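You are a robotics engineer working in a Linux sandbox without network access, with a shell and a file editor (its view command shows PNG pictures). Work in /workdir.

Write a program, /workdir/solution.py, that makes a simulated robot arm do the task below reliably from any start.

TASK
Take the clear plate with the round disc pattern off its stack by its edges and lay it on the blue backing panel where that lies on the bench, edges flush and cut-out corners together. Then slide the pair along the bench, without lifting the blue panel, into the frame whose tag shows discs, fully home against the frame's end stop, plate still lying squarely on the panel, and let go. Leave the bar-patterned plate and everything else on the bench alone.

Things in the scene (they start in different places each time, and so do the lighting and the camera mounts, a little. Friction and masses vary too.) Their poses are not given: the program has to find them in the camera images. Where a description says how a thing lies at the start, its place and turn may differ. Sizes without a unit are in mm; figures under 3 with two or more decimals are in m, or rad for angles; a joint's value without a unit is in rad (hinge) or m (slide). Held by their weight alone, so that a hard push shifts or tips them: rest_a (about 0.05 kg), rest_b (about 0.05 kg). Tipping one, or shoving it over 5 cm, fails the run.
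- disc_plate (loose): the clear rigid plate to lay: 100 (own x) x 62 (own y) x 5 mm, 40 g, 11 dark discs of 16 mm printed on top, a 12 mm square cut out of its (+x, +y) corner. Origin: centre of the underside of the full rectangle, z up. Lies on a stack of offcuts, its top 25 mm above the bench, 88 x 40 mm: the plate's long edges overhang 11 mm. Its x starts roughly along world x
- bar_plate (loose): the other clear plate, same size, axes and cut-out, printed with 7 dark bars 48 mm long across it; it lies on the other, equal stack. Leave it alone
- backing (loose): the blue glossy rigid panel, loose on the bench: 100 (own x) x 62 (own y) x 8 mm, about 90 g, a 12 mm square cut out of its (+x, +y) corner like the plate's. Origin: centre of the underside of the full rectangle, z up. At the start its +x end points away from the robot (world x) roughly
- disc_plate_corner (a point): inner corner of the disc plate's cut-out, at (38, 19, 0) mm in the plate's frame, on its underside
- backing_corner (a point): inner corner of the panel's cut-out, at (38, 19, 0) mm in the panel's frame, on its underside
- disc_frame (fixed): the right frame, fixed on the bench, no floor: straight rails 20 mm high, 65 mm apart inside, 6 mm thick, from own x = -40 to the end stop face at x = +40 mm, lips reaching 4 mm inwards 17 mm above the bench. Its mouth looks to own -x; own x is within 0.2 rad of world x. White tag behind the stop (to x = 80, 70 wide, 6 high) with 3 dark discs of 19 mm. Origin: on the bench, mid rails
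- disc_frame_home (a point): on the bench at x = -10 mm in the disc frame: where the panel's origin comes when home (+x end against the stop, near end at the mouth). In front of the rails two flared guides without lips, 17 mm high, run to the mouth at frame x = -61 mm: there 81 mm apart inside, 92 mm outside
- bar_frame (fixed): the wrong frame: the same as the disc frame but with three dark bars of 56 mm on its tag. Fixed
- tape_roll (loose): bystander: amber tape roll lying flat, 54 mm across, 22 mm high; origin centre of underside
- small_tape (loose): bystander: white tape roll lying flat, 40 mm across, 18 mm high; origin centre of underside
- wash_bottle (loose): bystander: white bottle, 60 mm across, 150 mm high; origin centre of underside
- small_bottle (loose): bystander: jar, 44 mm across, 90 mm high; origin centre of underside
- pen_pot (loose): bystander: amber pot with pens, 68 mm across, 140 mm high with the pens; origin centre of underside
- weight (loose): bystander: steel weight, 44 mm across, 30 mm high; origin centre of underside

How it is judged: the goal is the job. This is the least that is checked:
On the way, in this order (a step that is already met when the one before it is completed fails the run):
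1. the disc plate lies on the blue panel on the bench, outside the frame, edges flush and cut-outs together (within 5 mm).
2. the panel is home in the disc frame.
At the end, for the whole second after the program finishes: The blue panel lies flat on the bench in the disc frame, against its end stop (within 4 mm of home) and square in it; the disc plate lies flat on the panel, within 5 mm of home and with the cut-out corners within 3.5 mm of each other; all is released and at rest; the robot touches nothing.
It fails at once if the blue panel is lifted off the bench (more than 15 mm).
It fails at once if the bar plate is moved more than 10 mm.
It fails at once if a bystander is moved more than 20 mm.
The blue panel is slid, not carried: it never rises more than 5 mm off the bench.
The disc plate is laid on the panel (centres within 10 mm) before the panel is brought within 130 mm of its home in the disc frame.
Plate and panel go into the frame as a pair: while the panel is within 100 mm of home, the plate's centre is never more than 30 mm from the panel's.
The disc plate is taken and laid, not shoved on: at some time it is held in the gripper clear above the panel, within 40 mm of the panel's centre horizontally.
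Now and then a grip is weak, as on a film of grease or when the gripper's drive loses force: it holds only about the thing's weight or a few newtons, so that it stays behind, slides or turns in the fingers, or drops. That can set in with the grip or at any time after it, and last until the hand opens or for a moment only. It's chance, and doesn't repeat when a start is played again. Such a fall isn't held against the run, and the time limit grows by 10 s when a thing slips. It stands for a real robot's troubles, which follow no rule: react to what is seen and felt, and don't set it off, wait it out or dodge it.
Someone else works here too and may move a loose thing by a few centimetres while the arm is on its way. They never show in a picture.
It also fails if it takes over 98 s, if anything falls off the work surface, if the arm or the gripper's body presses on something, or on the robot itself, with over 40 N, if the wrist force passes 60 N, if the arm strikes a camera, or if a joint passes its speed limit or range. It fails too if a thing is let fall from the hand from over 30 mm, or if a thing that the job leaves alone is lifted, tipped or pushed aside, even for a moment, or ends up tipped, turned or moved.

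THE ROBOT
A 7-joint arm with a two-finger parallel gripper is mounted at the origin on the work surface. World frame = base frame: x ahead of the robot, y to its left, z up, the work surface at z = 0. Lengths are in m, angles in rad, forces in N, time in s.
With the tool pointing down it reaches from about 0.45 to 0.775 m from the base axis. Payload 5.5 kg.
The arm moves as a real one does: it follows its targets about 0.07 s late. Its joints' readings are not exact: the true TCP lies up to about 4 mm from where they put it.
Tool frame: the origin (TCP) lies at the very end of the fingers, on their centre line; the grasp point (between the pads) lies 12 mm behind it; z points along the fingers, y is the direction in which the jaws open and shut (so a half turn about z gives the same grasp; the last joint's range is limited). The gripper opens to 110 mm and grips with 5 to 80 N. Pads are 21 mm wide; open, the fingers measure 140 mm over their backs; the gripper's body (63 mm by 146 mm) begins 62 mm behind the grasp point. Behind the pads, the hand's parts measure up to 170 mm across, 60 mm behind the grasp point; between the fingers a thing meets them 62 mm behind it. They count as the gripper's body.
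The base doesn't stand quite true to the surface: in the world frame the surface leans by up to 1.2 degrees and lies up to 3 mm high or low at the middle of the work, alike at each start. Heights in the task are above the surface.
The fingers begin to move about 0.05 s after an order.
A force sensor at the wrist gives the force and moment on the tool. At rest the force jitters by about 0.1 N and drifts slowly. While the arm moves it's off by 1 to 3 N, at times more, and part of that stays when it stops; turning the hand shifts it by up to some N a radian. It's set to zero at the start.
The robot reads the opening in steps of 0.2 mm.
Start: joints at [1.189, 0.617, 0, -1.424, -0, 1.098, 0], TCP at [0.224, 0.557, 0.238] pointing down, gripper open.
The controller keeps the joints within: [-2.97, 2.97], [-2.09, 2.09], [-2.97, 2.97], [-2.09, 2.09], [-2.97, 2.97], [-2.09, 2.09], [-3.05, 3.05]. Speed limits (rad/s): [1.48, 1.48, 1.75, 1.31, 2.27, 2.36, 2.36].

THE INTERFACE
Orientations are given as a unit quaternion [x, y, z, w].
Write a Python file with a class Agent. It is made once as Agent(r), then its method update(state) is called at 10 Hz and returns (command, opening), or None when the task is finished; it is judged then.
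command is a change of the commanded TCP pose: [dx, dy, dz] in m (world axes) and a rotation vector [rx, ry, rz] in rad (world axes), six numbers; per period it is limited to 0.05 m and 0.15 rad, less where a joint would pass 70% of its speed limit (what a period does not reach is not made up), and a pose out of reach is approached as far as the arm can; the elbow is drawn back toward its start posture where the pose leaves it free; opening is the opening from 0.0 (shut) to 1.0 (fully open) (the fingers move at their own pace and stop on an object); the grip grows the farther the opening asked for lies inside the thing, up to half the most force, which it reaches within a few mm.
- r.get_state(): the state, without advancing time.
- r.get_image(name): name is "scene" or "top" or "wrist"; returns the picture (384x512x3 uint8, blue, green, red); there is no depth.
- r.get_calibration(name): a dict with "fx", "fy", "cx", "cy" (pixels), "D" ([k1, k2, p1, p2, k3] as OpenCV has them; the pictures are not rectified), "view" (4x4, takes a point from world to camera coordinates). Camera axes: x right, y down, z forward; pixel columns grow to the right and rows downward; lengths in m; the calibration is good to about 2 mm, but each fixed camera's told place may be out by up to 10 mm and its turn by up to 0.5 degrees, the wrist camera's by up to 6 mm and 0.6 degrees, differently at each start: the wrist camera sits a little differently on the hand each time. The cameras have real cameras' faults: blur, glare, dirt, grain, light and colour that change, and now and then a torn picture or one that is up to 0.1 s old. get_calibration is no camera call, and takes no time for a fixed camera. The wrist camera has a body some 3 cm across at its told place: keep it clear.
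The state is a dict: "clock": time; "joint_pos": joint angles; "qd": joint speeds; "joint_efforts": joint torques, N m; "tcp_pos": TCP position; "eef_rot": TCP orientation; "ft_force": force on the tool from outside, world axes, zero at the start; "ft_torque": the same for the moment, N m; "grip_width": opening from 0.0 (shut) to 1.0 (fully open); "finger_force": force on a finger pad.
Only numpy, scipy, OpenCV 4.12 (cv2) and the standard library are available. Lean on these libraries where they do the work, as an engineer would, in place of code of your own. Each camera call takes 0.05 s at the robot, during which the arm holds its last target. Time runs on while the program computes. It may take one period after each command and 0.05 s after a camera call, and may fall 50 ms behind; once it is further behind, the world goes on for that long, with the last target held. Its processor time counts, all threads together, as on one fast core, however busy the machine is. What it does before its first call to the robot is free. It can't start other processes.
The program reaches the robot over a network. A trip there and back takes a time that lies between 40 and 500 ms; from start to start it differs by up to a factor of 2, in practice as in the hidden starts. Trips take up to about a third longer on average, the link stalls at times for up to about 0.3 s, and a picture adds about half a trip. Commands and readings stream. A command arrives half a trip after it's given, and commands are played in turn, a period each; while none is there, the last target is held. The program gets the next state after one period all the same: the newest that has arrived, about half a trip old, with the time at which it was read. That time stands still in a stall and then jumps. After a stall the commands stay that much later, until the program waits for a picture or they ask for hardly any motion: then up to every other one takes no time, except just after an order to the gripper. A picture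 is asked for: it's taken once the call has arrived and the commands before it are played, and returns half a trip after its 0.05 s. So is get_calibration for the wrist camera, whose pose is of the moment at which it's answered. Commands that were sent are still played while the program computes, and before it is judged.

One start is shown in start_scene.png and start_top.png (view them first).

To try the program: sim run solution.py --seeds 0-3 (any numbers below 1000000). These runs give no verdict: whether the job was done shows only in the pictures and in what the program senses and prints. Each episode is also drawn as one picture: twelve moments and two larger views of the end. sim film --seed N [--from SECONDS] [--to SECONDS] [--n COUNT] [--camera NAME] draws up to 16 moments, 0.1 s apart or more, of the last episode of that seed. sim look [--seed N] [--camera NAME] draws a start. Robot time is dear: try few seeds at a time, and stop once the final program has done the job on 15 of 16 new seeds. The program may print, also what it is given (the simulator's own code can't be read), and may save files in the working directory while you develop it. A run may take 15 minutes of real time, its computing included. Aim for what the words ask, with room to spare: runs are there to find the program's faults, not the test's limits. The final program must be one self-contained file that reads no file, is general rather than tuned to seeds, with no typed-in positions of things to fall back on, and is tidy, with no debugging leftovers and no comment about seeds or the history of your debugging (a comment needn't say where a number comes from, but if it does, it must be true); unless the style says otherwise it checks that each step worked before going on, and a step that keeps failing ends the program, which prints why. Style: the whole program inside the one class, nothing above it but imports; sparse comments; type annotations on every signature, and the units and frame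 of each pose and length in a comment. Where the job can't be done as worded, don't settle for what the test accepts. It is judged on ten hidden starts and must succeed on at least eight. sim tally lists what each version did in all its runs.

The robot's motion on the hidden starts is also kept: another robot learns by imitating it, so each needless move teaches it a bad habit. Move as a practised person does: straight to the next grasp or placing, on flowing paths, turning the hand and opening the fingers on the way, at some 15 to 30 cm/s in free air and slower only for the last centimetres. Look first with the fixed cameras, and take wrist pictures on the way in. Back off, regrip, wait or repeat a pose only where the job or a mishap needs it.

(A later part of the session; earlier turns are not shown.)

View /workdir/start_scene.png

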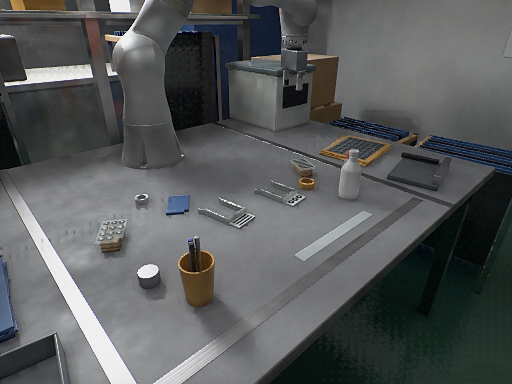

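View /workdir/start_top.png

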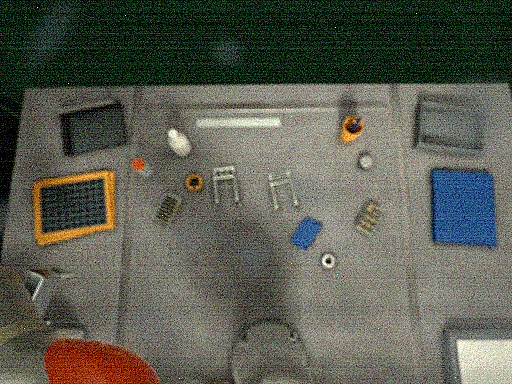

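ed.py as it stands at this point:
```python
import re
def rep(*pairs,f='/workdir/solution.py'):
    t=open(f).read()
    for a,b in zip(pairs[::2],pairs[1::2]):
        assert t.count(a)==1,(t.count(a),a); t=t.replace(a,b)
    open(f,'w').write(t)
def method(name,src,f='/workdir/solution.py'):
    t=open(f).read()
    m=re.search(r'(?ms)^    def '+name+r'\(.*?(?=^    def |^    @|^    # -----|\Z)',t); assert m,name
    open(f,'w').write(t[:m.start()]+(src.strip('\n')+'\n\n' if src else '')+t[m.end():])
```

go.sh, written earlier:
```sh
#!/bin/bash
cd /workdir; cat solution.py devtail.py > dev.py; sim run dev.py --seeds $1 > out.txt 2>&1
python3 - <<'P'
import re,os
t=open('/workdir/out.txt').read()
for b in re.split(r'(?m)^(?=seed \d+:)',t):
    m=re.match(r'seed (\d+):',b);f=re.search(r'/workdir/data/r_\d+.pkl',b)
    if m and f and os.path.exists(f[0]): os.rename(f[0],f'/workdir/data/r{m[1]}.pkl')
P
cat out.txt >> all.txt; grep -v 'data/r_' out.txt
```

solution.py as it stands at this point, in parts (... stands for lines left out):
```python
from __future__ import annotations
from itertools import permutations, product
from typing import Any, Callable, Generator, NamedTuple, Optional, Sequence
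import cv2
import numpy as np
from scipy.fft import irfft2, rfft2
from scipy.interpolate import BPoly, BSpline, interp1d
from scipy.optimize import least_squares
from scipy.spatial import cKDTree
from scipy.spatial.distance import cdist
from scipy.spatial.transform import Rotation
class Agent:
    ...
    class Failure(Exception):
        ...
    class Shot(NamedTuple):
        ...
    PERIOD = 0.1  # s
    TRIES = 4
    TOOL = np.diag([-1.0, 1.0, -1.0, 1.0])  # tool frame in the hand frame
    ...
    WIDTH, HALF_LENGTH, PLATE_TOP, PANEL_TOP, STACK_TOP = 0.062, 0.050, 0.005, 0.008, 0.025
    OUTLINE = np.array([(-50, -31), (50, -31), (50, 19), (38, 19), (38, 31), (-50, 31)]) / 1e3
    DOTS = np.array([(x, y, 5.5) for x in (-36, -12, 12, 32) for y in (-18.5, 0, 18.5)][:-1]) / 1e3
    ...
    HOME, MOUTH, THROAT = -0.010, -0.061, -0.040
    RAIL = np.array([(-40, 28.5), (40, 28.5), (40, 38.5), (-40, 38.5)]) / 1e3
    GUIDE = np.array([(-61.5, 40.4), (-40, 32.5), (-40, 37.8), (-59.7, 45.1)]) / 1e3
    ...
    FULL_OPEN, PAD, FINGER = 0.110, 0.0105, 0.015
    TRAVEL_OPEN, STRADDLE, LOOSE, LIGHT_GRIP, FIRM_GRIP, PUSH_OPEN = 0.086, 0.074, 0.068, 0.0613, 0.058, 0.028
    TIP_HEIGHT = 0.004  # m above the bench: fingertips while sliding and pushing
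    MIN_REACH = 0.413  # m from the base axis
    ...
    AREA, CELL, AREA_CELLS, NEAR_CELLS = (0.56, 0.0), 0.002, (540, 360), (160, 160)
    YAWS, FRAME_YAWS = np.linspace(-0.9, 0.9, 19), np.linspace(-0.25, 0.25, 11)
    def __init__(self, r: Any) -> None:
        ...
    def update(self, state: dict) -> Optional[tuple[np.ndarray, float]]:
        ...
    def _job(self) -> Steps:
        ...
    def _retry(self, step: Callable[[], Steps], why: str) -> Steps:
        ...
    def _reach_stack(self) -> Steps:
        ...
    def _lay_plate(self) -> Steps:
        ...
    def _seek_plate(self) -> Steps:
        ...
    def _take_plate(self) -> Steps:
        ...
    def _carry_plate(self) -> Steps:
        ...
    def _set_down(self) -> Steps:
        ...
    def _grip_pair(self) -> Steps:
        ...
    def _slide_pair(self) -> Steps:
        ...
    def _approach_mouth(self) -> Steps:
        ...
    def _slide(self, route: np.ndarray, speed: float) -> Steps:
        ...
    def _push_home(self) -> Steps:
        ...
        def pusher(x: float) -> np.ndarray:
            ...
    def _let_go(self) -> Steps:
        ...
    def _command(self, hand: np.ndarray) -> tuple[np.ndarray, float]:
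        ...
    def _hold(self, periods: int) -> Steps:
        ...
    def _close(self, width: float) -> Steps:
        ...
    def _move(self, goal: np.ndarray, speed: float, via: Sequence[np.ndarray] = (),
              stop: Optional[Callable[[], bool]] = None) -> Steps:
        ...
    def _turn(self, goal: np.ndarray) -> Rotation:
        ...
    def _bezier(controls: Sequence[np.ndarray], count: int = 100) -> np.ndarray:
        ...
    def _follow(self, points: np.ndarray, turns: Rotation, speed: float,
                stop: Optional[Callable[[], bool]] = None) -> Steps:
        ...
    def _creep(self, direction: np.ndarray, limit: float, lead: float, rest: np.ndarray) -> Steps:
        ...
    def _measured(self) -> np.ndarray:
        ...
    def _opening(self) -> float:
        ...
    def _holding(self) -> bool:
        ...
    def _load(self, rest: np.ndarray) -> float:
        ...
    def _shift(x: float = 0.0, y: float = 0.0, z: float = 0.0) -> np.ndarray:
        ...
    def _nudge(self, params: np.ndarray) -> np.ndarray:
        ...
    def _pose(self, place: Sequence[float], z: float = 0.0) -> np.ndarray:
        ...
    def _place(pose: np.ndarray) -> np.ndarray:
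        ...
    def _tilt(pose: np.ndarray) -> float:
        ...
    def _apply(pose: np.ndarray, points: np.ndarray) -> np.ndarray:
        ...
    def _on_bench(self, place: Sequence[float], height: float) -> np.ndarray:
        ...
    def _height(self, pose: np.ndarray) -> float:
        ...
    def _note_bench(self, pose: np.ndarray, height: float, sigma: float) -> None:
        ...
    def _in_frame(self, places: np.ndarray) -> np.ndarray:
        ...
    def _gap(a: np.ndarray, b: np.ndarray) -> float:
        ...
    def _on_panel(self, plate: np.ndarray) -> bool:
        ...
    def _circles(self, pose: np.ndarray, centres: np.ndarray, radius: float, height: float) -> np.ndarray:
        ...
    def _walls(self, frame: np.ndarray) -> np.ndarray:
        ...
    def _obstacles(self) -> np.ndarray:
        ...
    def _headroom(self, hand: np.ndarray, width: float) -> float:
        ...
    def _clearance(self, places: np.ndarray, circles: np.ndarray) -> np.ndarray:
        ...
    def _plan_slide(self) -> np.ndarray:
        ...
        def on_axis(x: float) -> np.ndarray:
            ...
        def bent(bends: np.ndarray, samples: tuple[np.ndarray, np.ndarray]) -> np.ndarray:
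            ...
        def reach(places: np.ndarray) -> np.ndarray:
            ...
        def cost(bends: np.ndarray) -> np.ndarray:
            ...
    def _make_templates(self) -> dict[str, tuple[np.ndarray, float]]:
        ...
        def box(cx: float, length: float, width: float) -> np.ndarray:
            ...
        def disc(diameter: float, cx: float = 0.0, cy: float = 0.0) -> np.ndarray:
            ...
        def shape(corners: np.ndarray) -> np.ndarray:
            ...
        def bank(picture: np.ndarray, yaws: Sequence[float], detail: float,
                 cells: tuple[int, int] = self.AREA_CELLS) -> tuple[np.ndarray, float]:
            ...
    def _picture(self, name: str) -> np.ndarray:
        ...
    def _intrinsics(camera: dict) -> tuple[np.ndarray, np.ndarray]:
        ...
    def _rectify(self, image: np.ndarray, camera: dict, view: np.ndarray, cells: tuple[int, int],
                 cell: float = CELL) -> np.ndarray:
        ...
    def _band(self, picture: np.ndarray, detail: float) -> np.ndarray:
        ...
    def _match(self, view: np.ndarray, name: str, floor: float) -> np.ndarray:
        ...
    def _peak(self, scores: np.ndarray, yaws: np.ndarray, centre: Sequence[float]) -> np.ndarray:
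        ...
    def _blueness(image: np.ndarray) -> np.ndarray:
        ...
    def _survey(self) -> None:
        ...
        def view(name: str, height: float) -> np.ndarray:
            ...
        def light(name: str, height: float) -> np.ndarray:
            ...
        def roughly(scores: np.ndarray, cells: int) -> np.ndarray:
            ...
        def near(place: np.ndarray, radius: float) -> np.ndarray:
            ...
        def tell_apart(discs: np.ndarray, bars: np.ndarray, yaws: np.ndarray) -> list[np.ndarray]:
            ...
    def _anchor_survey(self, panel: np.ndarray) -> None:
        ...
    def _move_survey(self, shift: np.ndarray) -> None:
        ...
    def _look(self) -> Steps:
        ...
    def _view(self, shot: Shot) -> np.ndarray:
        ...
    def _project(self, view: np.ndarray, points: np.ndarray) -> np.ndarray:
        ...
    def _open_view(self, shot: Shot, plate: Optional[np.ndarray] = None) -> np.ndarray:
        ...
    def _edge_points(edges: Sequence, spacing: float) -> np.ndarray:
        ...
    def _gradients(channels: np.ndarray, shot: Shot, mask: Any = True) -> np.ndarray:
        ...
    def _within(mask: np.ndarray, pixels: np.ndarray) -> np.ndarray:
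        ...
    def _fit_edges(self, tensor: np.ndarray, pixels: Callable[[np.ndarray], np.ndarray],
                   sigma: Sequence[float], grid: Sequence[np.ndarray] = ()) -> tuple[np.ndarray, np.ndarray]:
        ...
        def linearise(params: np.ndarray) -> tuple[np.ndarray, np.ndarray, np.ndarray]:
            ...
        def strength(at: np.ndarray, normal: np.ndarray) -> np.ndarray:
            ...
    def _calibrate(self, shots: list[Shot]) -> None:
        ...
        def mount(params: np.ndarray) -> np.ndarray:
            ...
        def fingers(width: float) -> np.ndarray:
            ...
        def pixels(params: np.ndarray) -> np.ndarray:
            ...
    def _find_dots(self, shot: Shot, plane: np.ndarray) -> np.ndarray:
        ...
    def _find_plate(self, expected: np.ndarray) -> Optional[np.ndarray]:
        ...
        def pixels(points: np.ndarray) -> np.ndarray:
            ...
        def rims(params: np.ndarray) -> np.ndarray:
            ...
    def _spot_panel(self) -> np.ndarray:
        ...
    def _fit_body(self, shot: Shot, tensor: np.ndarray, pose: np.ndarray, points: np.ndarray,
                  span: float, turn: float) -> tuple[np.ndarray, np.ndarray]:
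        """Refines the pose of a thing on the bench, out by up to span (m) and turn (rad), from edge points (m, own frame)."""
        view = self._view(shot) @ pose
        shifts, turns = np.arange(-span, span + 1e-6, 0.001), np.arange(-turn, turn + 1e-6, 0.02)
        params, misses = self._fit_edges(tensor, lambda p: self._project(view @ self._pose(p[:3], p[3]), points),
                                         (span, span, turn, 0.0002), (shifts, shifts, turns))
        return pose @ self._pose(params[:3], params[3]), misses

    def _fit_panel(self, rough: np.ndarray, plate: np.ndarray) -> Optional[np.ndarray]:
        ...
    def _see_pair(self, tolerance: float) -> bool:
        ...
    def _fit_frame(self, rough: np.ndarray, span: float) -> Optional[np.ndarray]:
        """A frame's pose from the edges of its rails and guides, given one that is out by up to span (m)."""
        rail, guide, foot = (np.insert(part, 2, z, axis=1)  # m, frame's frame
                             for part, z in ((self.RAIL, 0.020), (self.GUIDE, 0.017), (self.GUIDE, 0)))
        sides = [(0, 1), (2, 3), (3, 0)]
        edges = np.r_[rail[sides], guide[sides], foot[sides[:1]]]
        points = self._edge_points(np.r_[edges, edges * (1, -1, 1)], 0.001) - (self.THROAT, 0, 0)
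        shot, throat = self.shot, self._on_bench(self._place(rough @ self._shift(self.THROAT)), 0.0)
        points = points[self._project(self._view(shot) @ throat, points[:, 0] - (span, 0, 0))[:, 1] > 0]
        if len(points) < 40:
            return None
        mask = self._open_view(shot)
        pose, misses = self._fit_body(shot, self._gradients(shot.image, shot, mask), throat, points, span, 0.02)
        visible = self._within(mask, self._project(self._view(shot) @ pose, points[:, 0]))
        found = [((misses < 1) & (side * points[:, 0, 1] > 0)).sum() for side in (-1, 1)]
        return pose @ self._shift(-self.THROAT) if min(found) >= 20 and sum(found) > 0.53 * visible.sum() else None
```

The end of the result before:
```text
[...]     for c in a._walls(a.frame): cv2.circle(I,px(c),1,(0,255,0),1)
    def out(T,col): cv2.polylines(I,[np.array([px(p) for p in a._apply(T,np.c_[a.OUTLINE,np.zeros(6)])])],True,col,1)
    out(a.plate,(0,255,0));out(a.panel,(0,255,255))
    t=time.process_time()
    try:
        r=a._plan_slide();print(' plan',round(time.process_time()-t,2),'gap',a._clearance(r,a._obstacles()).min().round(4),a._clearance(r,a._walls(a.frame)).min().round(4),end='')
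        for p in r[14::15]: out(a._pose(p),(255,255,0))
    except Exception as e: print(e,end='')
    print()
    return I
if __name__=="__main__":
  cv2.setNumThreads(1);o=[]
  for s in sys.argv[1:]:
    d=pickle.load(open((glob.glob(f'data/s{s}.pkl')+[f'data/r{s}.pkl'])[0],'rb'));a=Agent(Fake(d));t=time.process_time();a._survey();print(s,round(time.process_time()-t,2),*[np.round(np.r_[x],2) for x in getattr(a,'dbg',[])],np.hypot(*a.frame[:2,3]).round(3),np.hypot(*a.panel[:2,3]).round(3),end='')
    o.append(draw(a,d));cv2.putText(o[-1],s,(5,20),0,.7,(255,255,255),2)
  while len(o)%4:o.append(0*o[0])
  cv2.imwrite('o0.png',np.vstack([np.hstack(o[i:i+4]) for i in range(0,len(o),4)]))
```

```bash
cd /workdir && python3 - <<'EOF'
from ed import rep
rep('sides = [(0, 1), (2, 3), (3, 0)]','sides = np.array([(0, 1), (2, 3), (3, 0)])',
'"""Refines the pose of a thing on the bench, out by up to span (m) and turn (rad), from edge points (m, own frame)."""',
'"""Refines a pose on the bench, out by up to span (m) and turn (rad), from edge points (m, own frame)."""')
EOF
python3 off.py 6 19 41 28 43 0 1 2
```

View /workdir/o0.png

```text
6 1.07 0.554 0.548there is no free way along the bench into the frame
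19 0.86 0.608 0.46there is no free way along the bench into the frame
41 0.81 0.582 0.444there is no free way along the bench into the frame
28 0.85 0.648 0.494 plan 0.06 gap 0.0719 0.0024
43 0.74 0.612 0.446 plan 0.06 gap 0.0976 0.0024
0 0.84 0.607 0.478 plan 0.06 gap 0.0368 0.0024
1 0.77 0.691 0.528 plan 0.05 gap 0.0598 0.0024
2 0.94 0.723 0.441 plan 0.07 gap 0.06 0.0024
```

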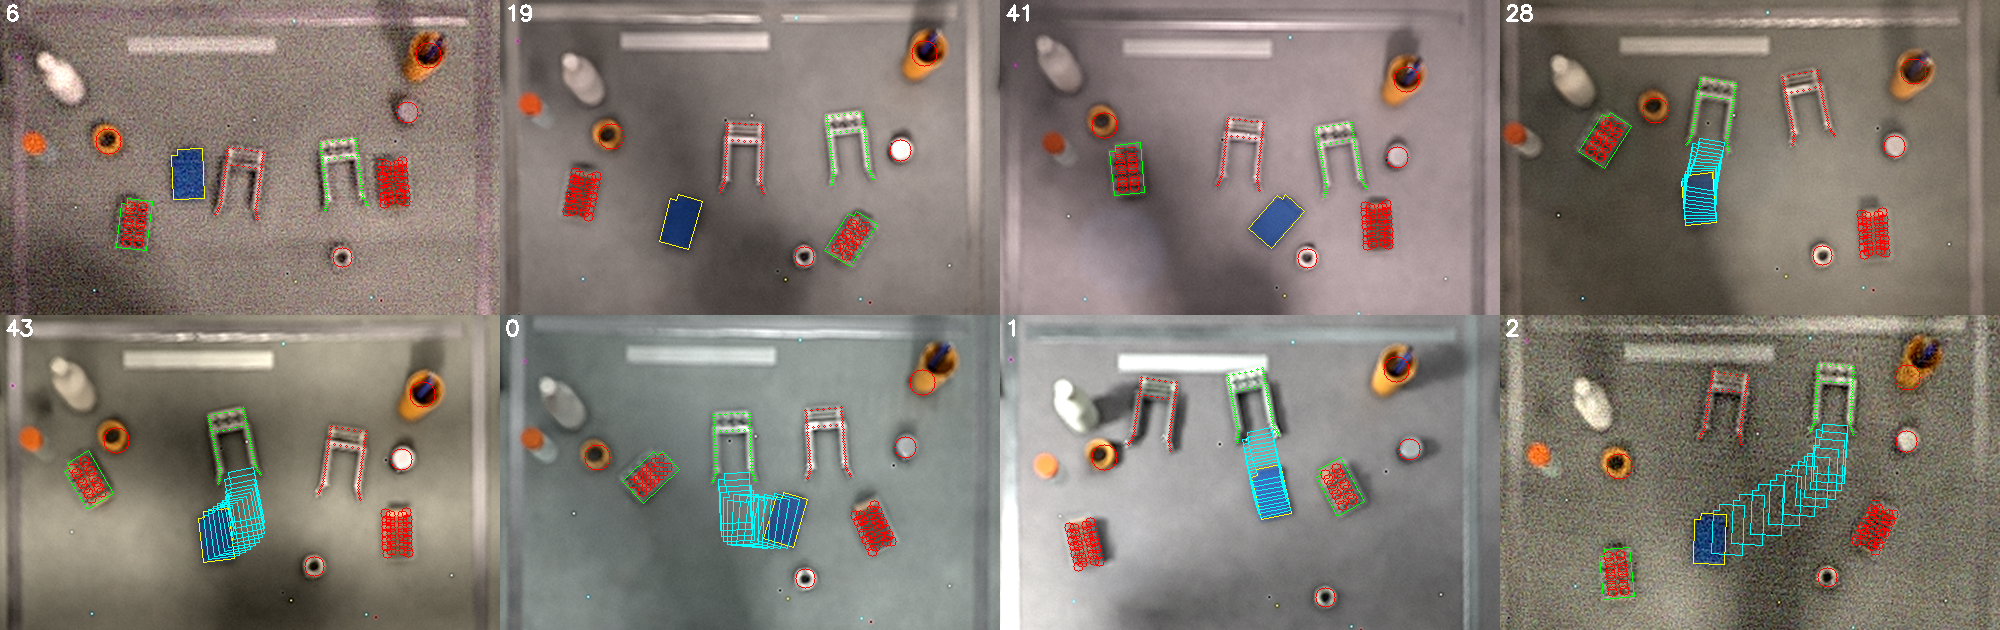

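```bash
cd /workdir && sim run solution.py --seeds 200-203 2>&1 | tee final1.txt
```

```text
seed 200: ran (23.88 s, 2.18 s of it while the program computed)
  peaks (forces smoothed over 0.04 s; joint_speed as a share of its limit): {'wrist_N': 11.81, 'joint_speed': 0.45}
  printed:
    Done: the pair is home.
seed 201: ran (21.07 s, 1.06 s of it while the program computed)
  peaks (forces smoothed over 0.04 s; joint_speed as a share of its limit): {'wrist_N': 24.63, 'joint_speed': 0.5}
  printed:
    Done: the pair is home.
seed 202: ran (19.33 s, 0.92 s of it while the program computed)
  peaks (forces smoothed over 0.04 s; joint_speed as a share of its limit): {'wrist_N': 18.44, 'joint_speed': 0.46}
  printed:
    Done: the pair is home.
seed 203: ran (14.21 s, 1.05 s of it while the program computed)
  peaks (forces smoothed over 0.04 s; joint_speed as a share of its limit): {'wrist_N': 21.61, 'joint_speed': 0.5}; upsets: ['backing was moved 23 mm at 6.9 s']
  printed:
    Stopped: there is no free way along the bench into the frame
seed 200 drawn, picture: /workdir/pics/film_66_200.png
seed 201 drawn, picture: /workdir/pics/film_66_201.png
seed 202 drawn, picture: /workdir/pics/film_66_202.png
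seed 203 drawn, picture: /workdir/pics/film_66_203.png
4 run
```

View /workdir/pics/film_66_203.png

View /workdir/pics/film_66_201.png

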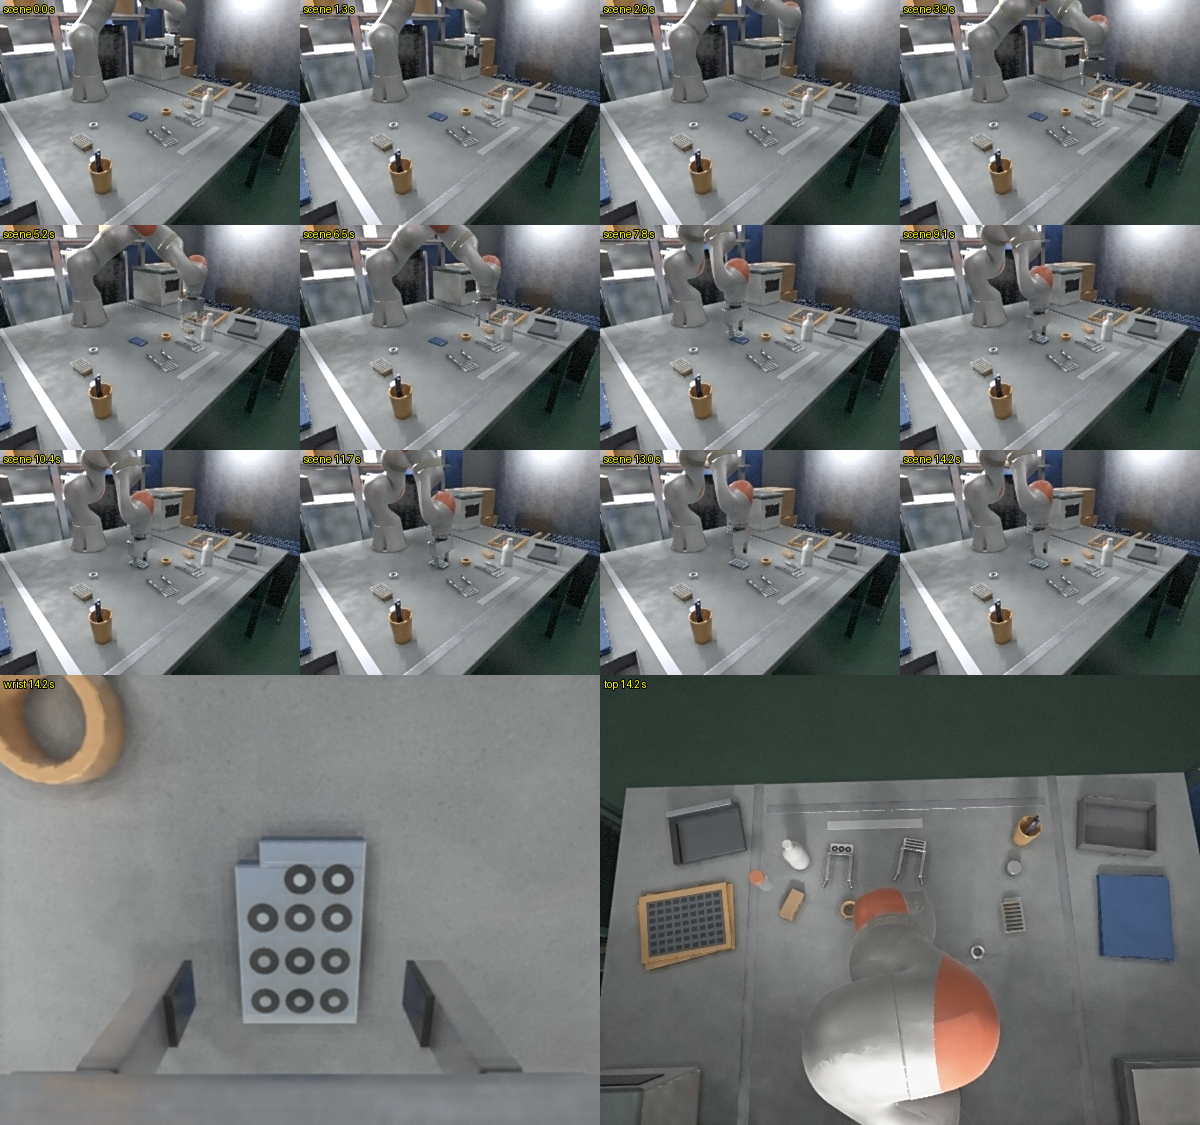

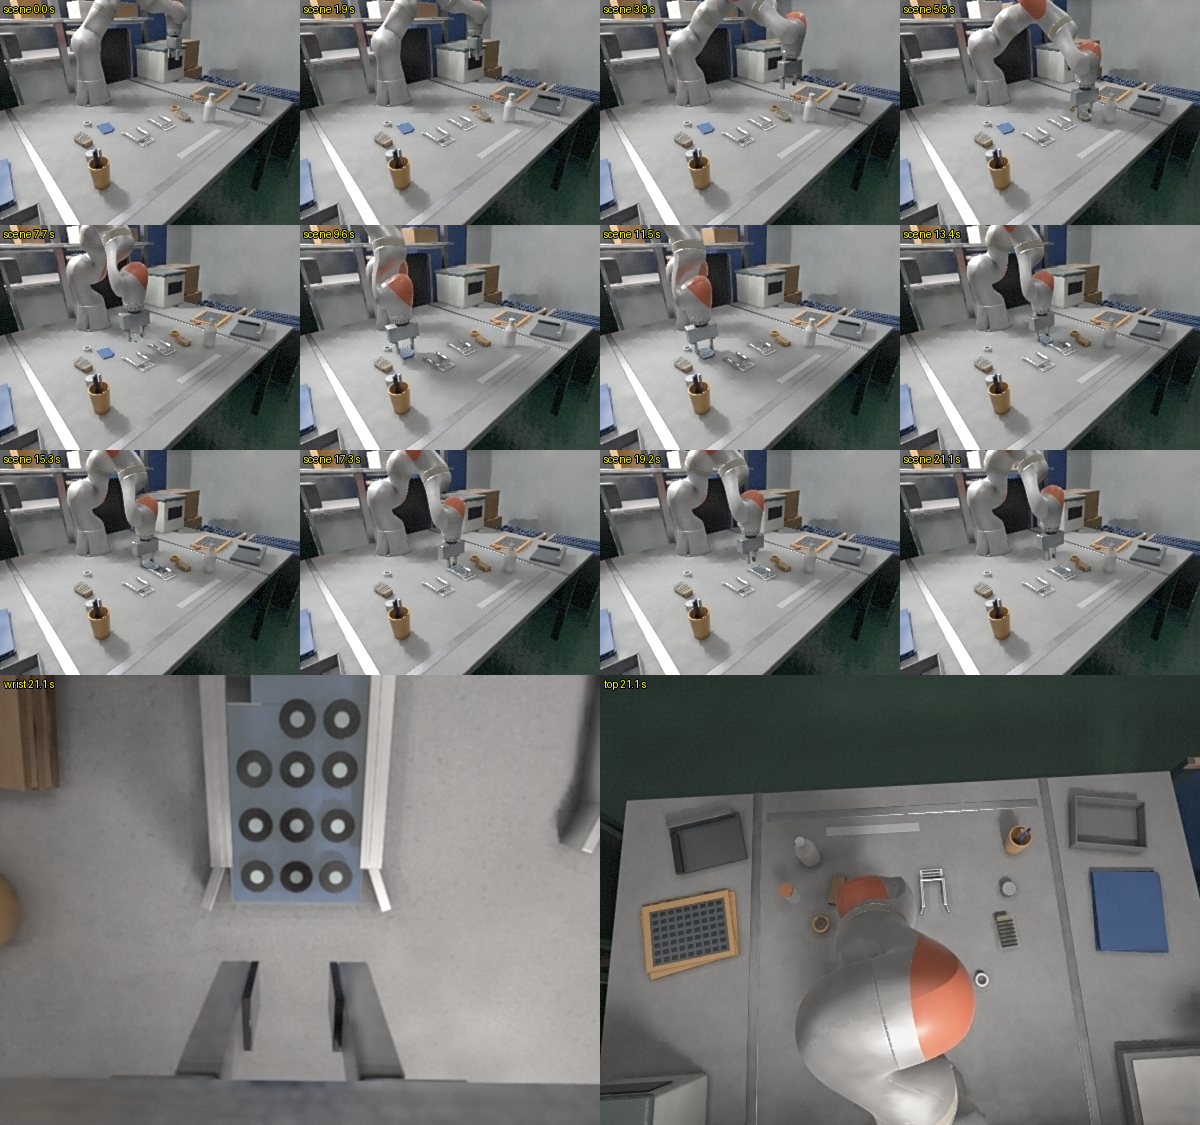

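```bash
cd /workdir && ./go.sh 203 | tail -20; python3 off.py 203; ls *.py; python3 -c "
import cv2;i=cv2.imread('o0.png')[:,:500];cv2.imwrite('o1.png',cv2.resize(i,None,fx=2.5,fy=2.5,interpolation=cv2.INTER_CUBIC))"
```

View /workdir/o1.png

```text
seed 203: ran (14.01 s, 1.06 s of it while the program computed)
  peaks (forces smoothed over 0.04 s; joint_speed as a share of its limit): {'wrist_N': 17.32, 'joint_speed': 0.5}; upsets: ['backing was moved 23 mm at 6.8 s']
  printed:
      0.0 _survey ['x549.0 y364.5 yaw-24.6 h25.0 tilt0.6', 'x449.3 y50.8 yaw7.9 h0.0 tilt0.6', 'x652.3 y224.9 yaw-5.8 h0.0 tilt0.6'] [974ms]
      4.6 _calibrate [2.8 0.9 6.7] [69ms]
      4.6 _find_plate x552.1 y346.1 yaw-25.3 h25.5 tilt0.9 [52ms]
      4.6 _move_survey [  3.1 -18.4] [0ms]
      4.6 _note_bench (0.025, np.float64(4.0), array([ 0.5, -0. , 10.1])) [0ms]
      8.1 _find_plate x430.5 y29.3 yaw7.9 h35.5 tilt0.9 [40ms]
      8.1 _spot_panel x444.7 y56.9 yaw6.8 h0.0 tilt0.6 [8ms]
      8.1 _fit_panel x443.2 y56.3 yaw8.5 h0.0 tilt0.6 [32ms]
      8.1 _move_survey [-9.2 23.8] [0ms]
      9.0-9.7 creep True went 0.42
      9.7 _note_bench (0.0083, np.float64(1.2), array([ 0.6, -0.1,  9.9])) [0ms]
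      10.7 _find_plate x443.1 y56.2 yaw8.5 h7.7 tilt0.6 [40ms]
      10.7 _fit_panel x443.5 y57.1 yaw8.2 h0.0 tilt0.6 [20ms]
    Stopped: there is no free way along the bench into the frame
seed 203 drawn, picture: /workdir/pics/film_67_203.png
1 run
203 0.87 0.69 0.452 plan 1.22 gap -0.0019 -0.0004
dev.py
devtail.py
ed.py
feas.py
geo.py
inj.py
lg.py
off.py
probe.py
probe2.py
rp.py
sol_before_tidy.py
solution.py
t1.py
t2.py
t3.py
tidy.py
viz.py
z.py
```

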